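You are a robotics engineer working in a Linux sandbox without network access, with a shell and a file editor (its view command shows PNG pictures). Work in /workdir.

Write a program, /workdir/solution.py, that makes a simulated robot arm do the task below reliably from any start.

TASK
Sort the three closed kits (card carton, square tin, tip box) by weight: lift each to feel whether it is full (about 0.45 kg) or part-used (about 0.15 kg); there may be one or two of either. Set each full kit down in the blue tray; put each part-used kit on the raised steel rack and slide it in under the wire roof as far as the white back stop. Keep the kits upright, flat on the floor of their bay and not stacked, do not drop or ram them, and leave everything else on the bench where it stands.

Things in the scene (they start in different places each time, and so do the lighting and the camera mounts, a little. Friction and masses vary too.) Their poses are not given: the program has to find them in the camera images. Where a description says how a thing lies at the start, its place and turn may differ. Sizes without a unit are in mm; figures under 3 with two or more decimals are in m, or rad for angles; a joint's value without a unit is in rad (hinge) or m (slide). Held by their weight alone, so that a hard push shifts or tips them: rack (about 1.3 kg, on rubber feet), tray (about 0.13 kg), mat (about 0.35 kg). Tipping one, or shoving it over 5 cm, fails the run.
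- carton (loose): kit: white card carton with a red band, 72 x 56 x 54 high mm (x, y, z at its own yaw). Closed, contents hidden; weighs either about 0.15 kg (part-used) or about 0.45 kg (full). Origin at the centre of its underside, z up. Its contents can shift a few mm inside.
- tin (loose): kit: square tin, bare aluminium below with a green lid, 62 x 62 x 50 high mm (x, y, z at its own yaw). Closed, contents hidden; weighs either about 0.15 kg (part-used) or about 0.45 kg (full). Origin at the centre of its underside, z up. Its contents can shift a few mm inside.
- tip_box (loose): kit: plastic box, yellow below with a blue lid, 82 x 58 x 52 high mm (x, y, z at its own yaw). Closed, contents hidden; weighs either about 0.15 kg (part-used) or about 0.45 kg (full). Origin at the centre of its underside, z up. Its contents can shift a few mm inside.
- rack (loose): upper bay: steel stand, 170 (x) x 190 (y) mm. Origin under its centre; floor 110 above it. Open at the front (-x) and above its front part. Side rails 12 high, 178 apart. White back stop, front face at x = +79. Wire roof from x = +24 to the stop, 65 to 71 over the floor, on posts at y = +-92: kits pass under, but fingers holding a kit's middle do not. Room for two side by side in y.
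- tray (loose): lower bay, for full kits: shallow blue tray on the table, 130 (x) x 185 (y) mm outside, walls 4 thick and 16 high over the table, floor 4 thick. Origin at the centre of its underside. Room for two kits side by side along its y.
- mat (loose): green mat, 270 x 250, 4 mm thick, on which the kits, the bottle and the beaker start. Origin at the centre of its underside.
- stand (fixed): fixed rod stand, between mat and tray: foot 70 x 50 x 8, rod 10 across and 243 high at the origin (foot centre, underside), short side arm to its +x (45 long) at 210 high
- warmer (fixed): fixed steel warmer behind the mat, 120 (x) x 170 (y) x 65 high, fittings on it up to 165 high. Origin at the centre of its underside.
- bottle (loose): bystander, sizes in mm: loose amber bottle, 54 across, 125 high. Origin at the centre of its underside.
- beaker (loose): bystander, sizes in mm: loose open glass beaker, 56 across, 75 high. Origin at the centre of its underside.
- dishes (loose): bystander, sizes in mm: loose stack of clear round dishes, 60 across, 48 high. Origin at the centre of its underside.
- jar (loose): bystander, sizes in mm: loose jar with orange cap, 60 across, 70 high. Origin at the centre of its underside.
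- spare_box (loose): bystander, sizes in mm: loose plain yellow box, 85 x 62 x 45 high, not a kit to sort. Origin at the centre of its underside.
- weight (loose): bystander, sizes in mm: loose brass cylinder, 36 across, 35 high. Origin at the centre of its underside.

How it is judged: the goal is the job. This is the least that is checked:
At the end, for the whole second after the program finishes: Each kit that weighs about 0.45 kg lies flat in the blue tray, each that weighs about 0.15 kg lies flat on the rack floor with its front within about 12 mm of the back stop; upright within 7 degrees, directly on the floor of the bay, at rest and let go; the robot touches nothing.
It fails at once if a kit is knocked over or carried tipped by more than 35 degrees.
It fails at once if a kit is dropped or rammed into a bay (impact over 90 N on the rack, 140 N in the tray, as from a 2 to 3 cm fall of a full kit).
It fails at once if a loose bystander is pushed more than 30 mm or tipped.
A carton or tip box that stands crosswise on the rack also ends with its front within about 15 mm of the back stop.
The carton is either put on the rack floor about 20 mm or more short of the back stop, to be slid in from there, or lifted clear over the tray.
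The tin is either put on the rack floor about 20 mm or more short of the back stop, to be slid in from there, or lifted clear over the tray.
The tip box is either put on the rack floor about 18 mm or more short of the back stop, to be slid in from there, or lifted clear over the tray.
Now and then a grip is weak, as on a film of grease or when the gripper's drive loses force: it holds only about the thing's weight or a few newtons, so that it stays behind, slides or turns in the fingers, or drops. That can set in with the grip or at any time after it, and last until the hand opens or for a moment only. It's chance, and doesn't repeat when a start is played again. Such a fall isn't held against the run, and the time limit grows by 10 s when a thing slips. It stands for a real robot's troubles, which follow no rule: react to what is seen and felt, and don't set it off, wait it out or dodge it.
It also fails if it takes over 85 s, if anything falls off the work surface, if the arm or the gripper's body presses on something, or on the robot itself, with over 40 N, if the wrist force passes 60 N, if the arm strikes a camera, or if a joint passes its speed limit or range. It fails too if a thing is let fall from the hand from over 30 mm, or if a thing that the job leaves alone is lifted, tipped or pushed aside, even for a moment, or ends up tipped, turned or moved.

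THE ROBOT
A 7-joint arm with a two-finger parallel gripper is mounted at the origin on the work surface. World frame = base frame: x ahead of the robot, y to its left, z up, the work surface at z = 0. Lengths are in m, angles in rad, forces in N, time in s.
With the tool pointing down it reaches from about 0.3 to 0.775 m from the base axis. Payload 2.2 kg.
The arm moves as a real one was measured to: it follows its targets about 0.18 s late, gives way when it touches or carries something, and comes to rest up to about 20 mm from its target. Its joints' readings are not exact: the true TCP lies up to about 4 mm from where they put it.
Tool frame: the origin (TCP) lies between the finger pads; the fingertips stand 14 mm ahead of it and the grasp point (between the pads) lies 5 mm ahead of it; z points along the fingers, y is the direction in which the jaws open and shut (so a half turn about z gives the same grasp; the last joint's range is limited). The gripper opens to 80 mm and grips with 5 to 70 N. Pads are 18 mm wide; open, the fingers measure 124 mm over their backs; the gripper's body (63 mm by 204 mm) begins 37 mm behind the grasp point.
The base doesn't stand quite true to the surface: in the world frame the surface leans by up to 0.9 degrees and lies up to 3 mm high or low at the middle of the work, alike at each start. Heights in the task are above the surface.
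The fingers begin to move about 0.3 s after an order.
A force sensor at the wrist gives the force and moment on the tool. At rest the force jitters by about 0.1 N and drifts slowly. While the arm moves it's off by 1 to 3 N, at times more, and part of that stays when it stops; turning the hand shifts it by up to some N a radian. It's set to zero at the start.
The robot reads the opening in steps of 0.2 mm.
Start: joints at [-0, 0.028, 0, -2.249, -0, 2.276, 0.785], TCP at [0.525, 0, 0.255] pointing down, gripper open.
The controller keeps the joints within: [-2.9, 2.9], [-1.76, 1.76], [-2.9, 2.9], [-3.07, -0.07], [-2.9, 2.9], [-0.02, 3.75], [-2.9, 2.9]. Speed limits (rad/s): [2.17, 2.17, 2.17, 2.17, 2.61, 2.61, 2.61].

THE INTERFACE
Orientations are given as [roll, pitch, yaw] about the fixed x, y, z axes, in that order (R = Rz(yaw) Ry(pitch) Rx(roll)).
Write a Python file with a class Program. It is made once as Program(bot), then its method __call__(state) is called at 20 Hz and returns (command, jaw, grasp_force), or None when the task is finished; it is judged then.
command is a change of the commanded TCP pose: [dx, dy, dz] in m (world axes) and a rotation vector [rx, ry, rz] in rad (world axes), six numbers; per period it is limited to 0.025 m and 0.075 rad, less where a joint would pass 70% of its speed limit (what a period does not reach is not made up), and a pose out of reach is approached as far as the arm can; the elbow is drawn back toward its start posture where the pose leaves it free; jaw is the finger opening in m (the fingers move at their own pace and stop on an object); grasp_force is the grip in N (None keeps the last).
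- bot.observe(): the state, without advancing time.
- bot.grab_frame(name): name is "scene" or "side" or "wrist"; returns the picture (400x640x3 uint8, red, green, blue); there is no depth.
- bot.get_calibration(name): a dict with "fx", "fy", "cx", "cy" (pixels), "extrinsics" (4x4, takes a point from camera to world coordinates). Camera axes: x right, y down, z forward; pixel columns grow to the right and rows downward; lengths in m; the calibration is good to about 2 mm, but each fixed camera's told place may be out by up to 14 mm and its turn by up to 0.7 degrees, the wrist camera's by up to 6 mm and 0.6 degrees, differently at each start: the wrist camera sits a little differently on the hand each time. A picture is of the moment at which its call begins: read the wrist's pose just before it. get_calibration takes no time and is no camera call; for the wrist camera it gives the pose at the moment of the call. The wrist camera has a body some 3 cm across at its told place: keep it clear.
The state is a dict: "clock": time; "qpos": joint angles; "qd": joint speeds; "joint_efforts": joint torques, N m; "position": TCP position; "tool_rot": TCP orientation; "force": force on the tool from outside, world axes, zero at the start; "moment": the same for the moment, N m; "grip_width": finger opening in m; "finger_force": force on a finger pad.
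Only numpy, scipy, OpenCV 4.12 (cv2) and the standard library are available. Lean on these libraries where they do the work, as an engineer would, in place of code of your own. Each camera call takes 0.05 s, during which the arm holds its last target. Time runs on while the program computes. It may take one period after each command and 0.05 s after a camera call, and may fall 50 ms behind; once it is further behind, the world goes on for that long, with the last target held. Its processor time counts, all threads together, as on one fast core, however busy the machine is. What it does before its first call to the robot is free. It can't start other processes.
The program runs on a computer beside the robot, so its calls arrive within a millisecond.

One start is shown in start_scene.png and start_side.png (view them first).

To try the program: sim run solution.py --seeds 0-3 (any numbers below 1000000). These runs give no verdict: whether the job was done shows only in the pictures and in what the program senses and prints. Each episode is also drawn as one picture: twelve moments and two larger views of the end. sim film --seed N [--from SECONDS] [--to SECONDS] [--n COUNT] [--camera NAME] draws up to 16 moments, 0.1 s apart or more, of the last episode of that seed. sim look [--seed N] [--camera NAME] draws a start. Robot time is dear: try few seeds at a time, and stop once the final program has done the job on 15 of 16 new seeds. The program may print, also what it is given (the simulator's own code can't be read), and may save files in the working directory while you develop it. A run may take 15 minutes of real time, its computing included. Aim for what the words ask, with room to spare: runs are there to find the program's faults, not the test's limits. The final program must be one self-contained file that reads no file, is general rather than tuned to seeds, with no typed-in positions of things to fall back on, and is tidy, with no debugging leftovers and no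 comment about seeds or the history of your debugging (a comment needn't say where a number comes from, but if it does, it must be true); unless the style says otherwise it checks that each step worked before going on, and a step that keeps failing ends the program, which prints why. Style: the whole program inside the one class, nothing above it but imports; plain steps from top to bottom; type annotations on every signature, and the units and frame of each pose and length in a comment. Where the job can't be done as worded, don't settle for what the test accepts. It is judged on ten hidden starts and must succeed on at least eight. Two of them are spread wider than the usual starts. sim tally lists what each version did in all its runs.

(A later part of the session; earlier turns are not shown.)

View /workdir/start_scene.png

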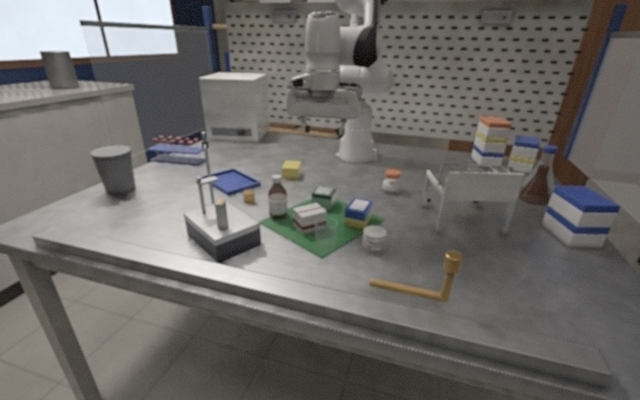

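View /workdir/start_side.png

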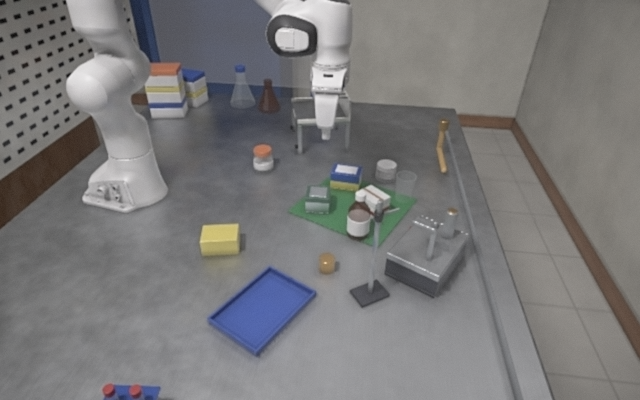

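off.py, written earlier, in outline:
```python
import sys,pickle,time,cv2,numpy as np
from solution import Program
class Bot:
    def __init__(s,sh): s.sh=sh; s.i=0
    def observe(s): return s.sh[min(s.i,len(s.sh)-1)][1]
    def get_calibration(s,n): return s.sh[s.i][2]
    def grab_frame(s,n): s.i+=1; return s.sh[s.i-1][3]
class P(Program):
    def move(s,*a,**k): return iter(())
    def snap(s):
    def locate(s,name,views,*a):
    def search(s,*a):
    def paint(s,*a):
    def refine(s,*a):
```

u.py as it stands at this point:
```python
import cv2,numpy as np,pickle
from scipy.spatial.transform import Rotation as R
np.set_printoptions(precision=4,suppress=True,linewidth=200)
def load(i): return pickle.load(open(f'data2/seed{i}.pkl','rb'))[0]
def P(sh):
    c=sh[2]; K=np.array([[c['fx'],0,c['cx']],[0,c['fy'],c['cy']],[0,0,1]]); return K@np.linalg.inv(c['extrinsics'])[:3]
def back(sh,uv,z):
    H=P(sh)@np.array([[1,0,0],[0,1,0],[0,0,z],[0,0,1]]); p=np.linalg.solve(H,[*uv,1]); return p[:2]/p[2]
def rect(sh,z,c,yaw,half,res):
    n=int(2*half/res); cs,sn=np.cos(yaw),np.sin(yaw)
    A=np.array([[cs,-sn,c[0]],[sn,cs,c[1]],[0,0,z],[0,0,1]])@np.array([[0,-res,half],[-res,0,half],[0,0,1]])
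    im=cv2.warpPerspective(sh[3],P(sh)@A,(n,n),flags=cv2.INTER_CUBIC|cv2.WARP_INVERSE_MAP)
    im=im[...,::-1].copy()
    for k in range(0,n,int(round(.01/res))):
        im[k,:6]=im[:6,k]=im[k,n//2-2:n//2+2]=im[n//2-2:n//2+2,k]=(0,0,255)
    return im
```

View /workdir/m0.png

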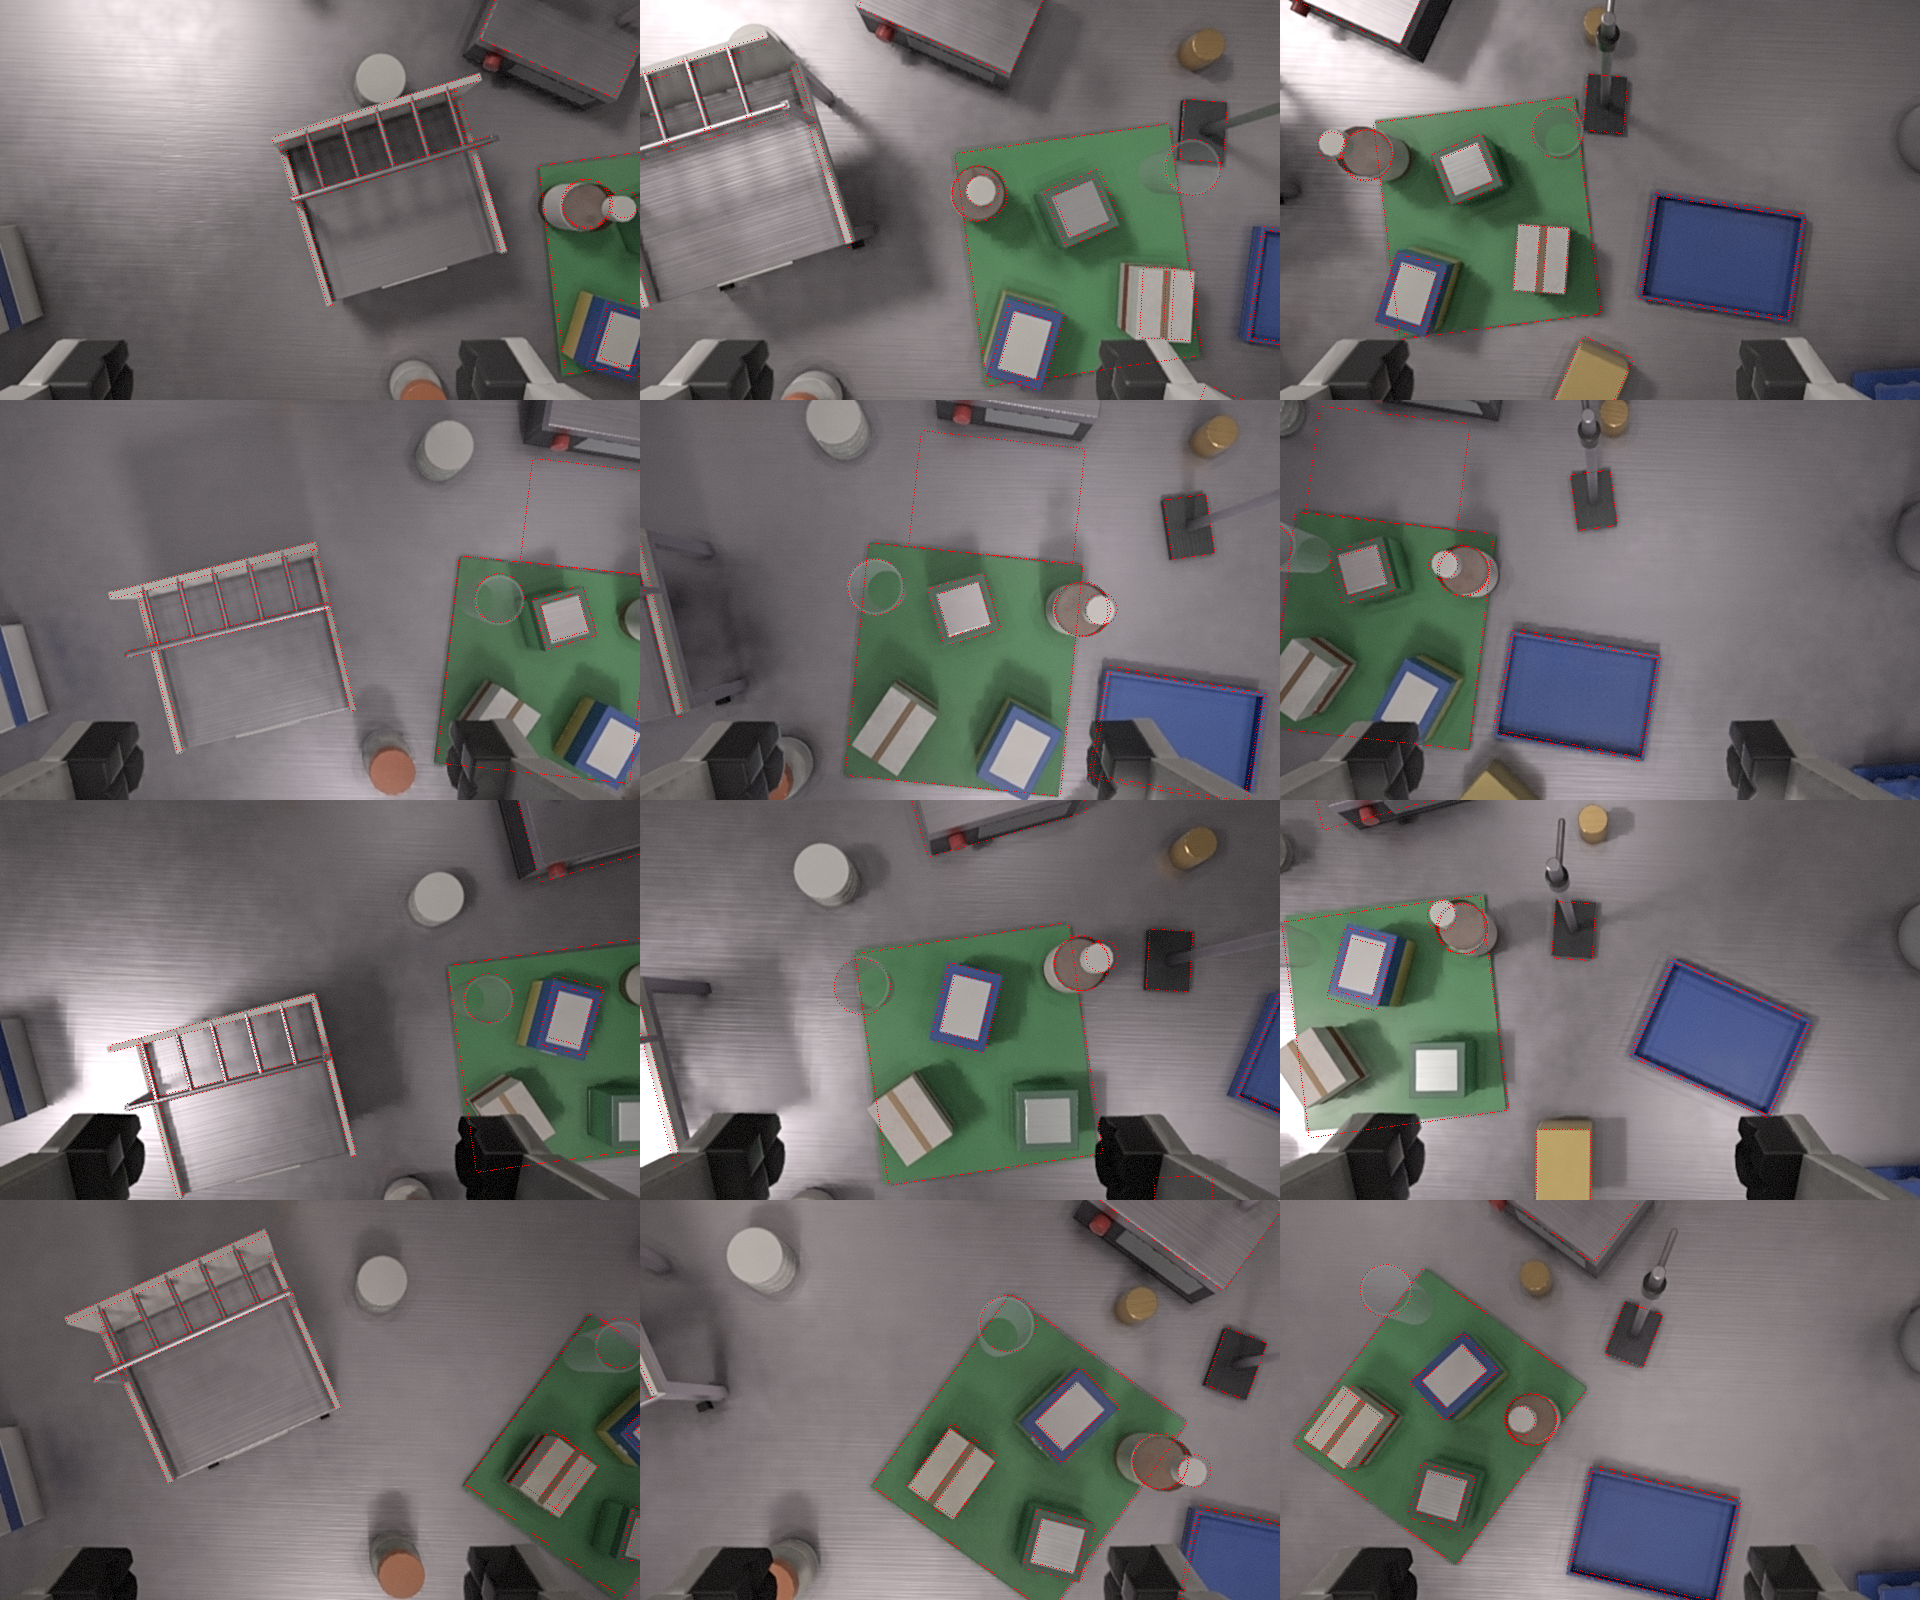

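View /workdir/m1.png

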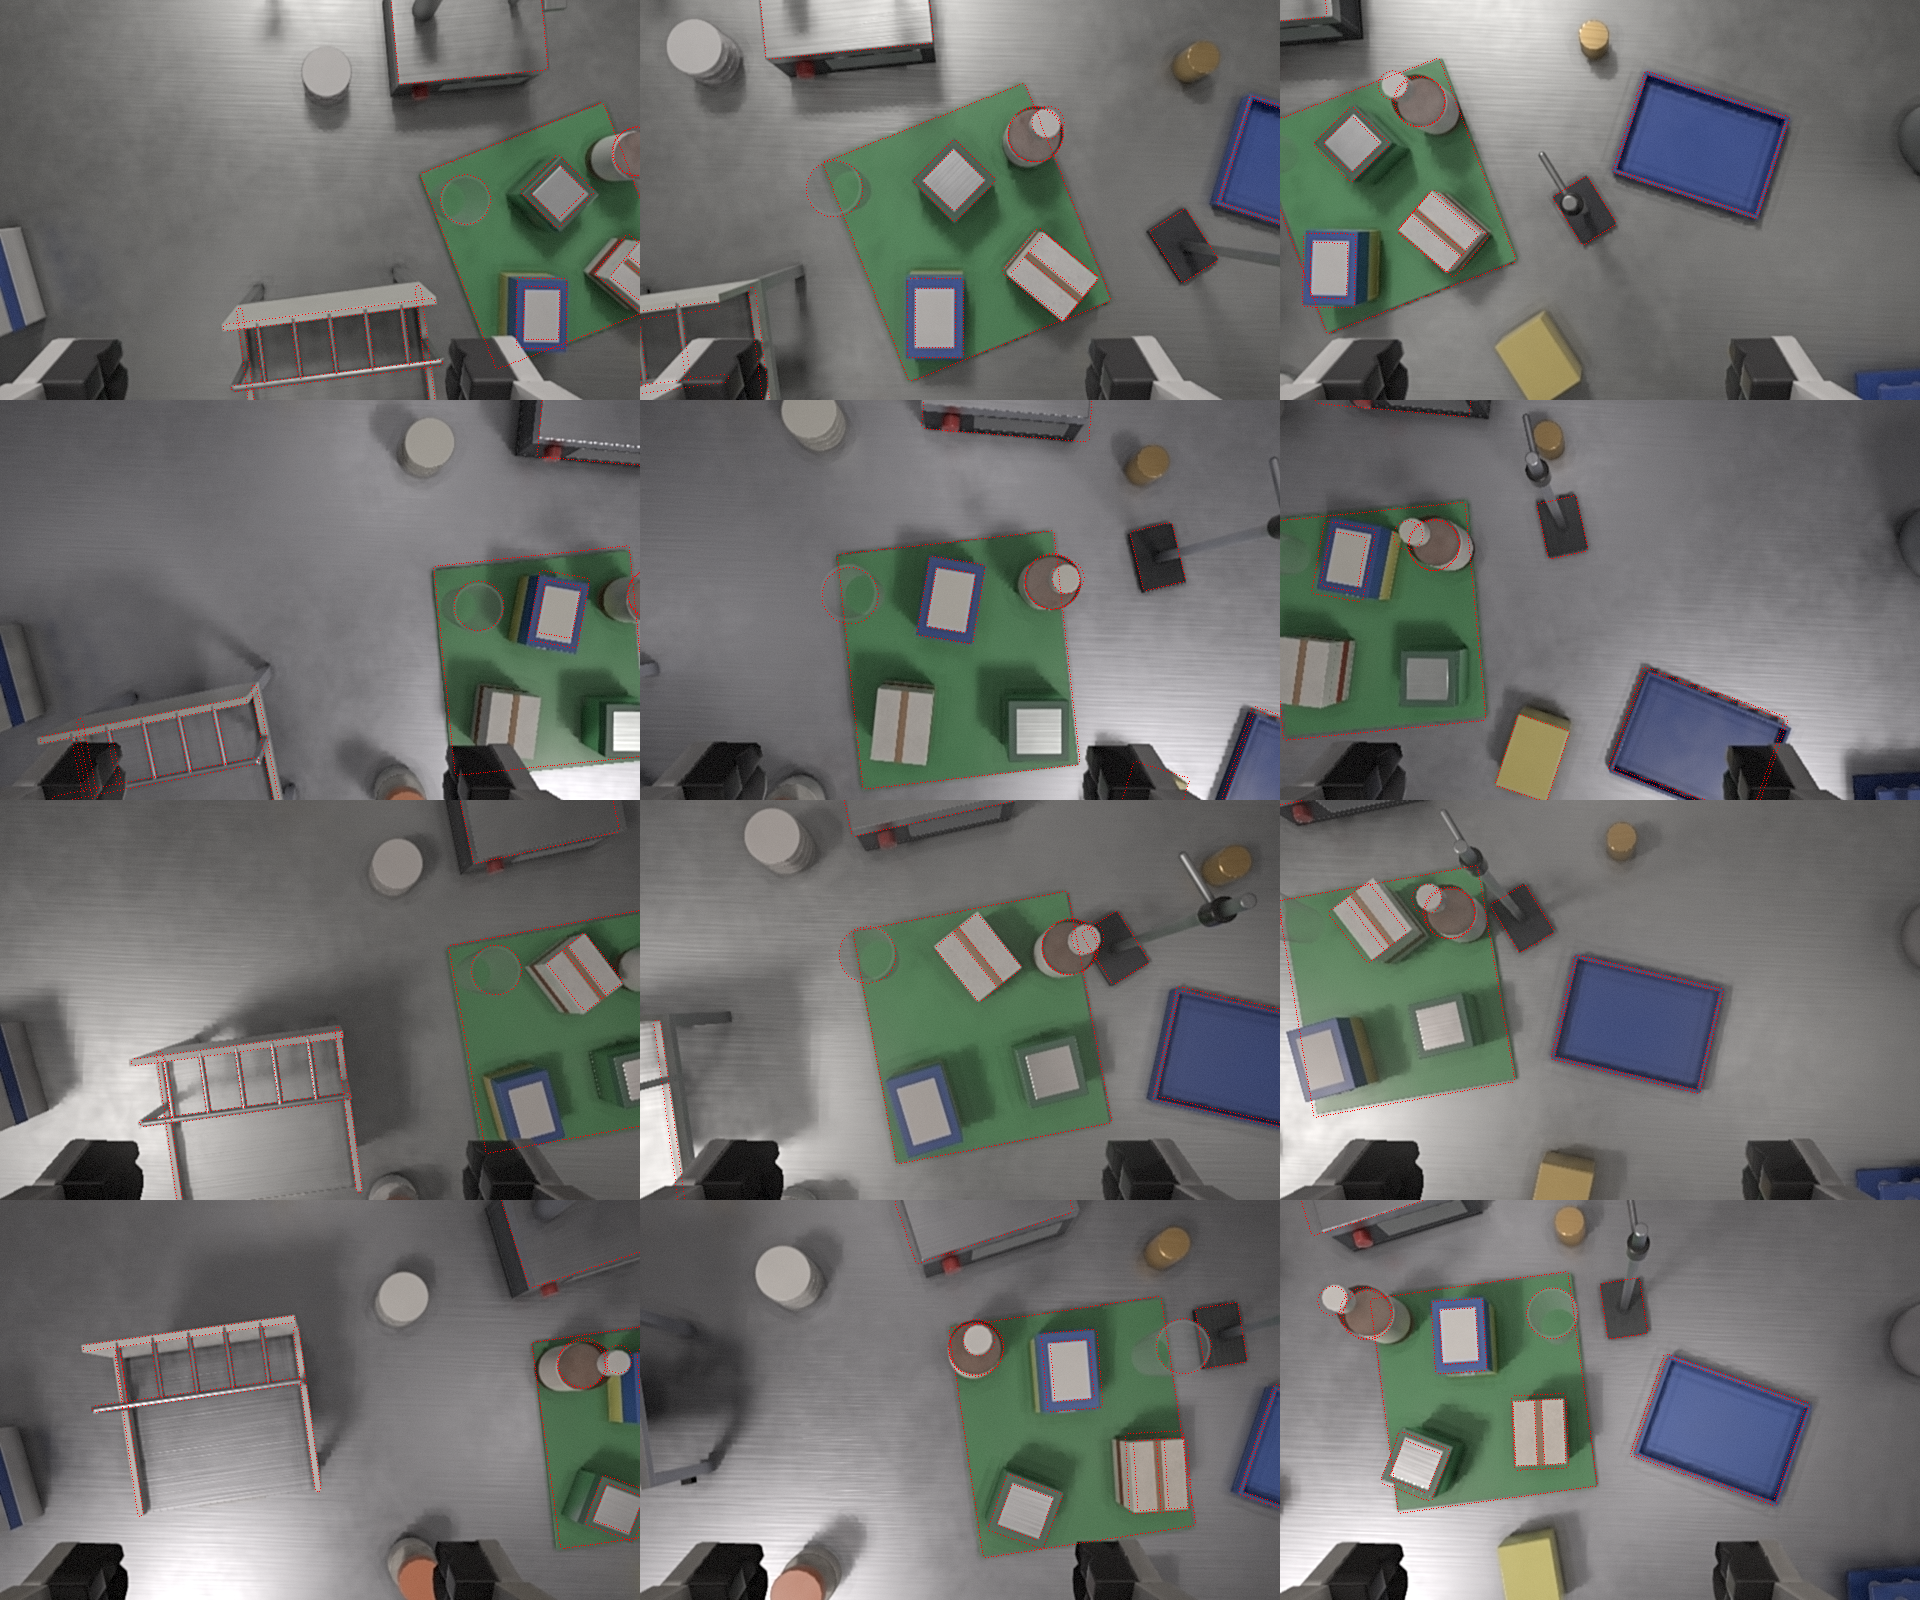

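```bash
cd /workdir; cat > t.py <<'E'
from off import *
from scipy import ndimage
import u
rows=[]
for sd in range(3,15):
    sh=u.load(sd)[2:6]; p=P(Bot(sh)); V=[p.snap() for _ in sh]
    slopes = np.array([np.gradient(ndimage.gaussian_filter(view.colour[290:].mean(2), 1.0)) for view in V])
    down, right = np.sort(slopes, axis=0)[1:-1].mean(0)
    tl = down[:75, 85:110].mean(1).argmin(); tr = down[:75, 478:495].mean(1).argmin()
    l = 100 + right[tl + 35:tl + 48, 100:165].mean(0).argmax(); r = 420 + right[tr + 35:tr + 48, 420:480].mean(0).argmin()
    print(sd,l,r,tl+290,tr+290)
    rows.append(np.clip(128+np.hstack([down[:,60:180],down[:,410:530],right[:,60:180],right[:,410:530]])*900,0,255).astype('u1'))
cv2.imwrite('m.png',cv2.resize(np.vstack([np.hstack(rows[i:i+2]) for i in range(0,12,2)]),None,fx=2,fy=2))
for sd,k in ((3,4),(7,4),(13,4),(12,4)):
    sh=u.load(sd); p=P(Bot(sh[2:])); p.txt=''; list(p.survey()); im=sh[k][3].astype(float)[:150]; m=(im[...,0]>1.7*im[...,1])&(im[...,0]>1.7*im[...,2])&(im[...,0]>70)
    n,lab,st,c=cv2.connectedComponentsWithStats(m.astype('u1')); c=c[1+st[1:,4].argmax()]
    for z in (.03,.04): print(sd,p.relative(p.poses['warmer'],np.r_[u.back(sh[k],c,z),z,0,0])[:3]*1e3,end=' ')
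    print()
sh=u.load(6)[5]; im=sh[3].astype(float); m=(im[...,0]>1.4*im[...,1])&(im[...,0]>1.8*im[...,2]); m[:330]=0; ys,xs=np.nonzero(m); print(np.linalg.norm(u.back(sh,(xs.min(),373),.07)-u.back(sh,(xs.max(),373),.07)))
E
python3 t.py
```

View /workdir/m.png

```text
3 132 456 340 339
4 142 447 322 320
5 144 455 313 316
6 136 464 347 346
7 127 446 340 338
8 124 444 343 345
9 142 463 340 341
10 126 434 343 356
11 146 453 346 350
12 126 455 337 337
13 143 465 342 344
14 140 458 349 347
3 [-60.53    59.2122  34.5569] 3 [-63.5027  56.0801  44.5569] 
7 [-63.3931  60.5577  27.7721] 7 [-66.7998  57.412   37.7721] 
13 [-59.9103  56.338   25.1089] 13 [-62.6965  52.5607  35.1089] 
12 [-53.9776  54.2853  29.4434] 12 [-57.5287  53.4507  39.4434] 
0.539623397482759
```

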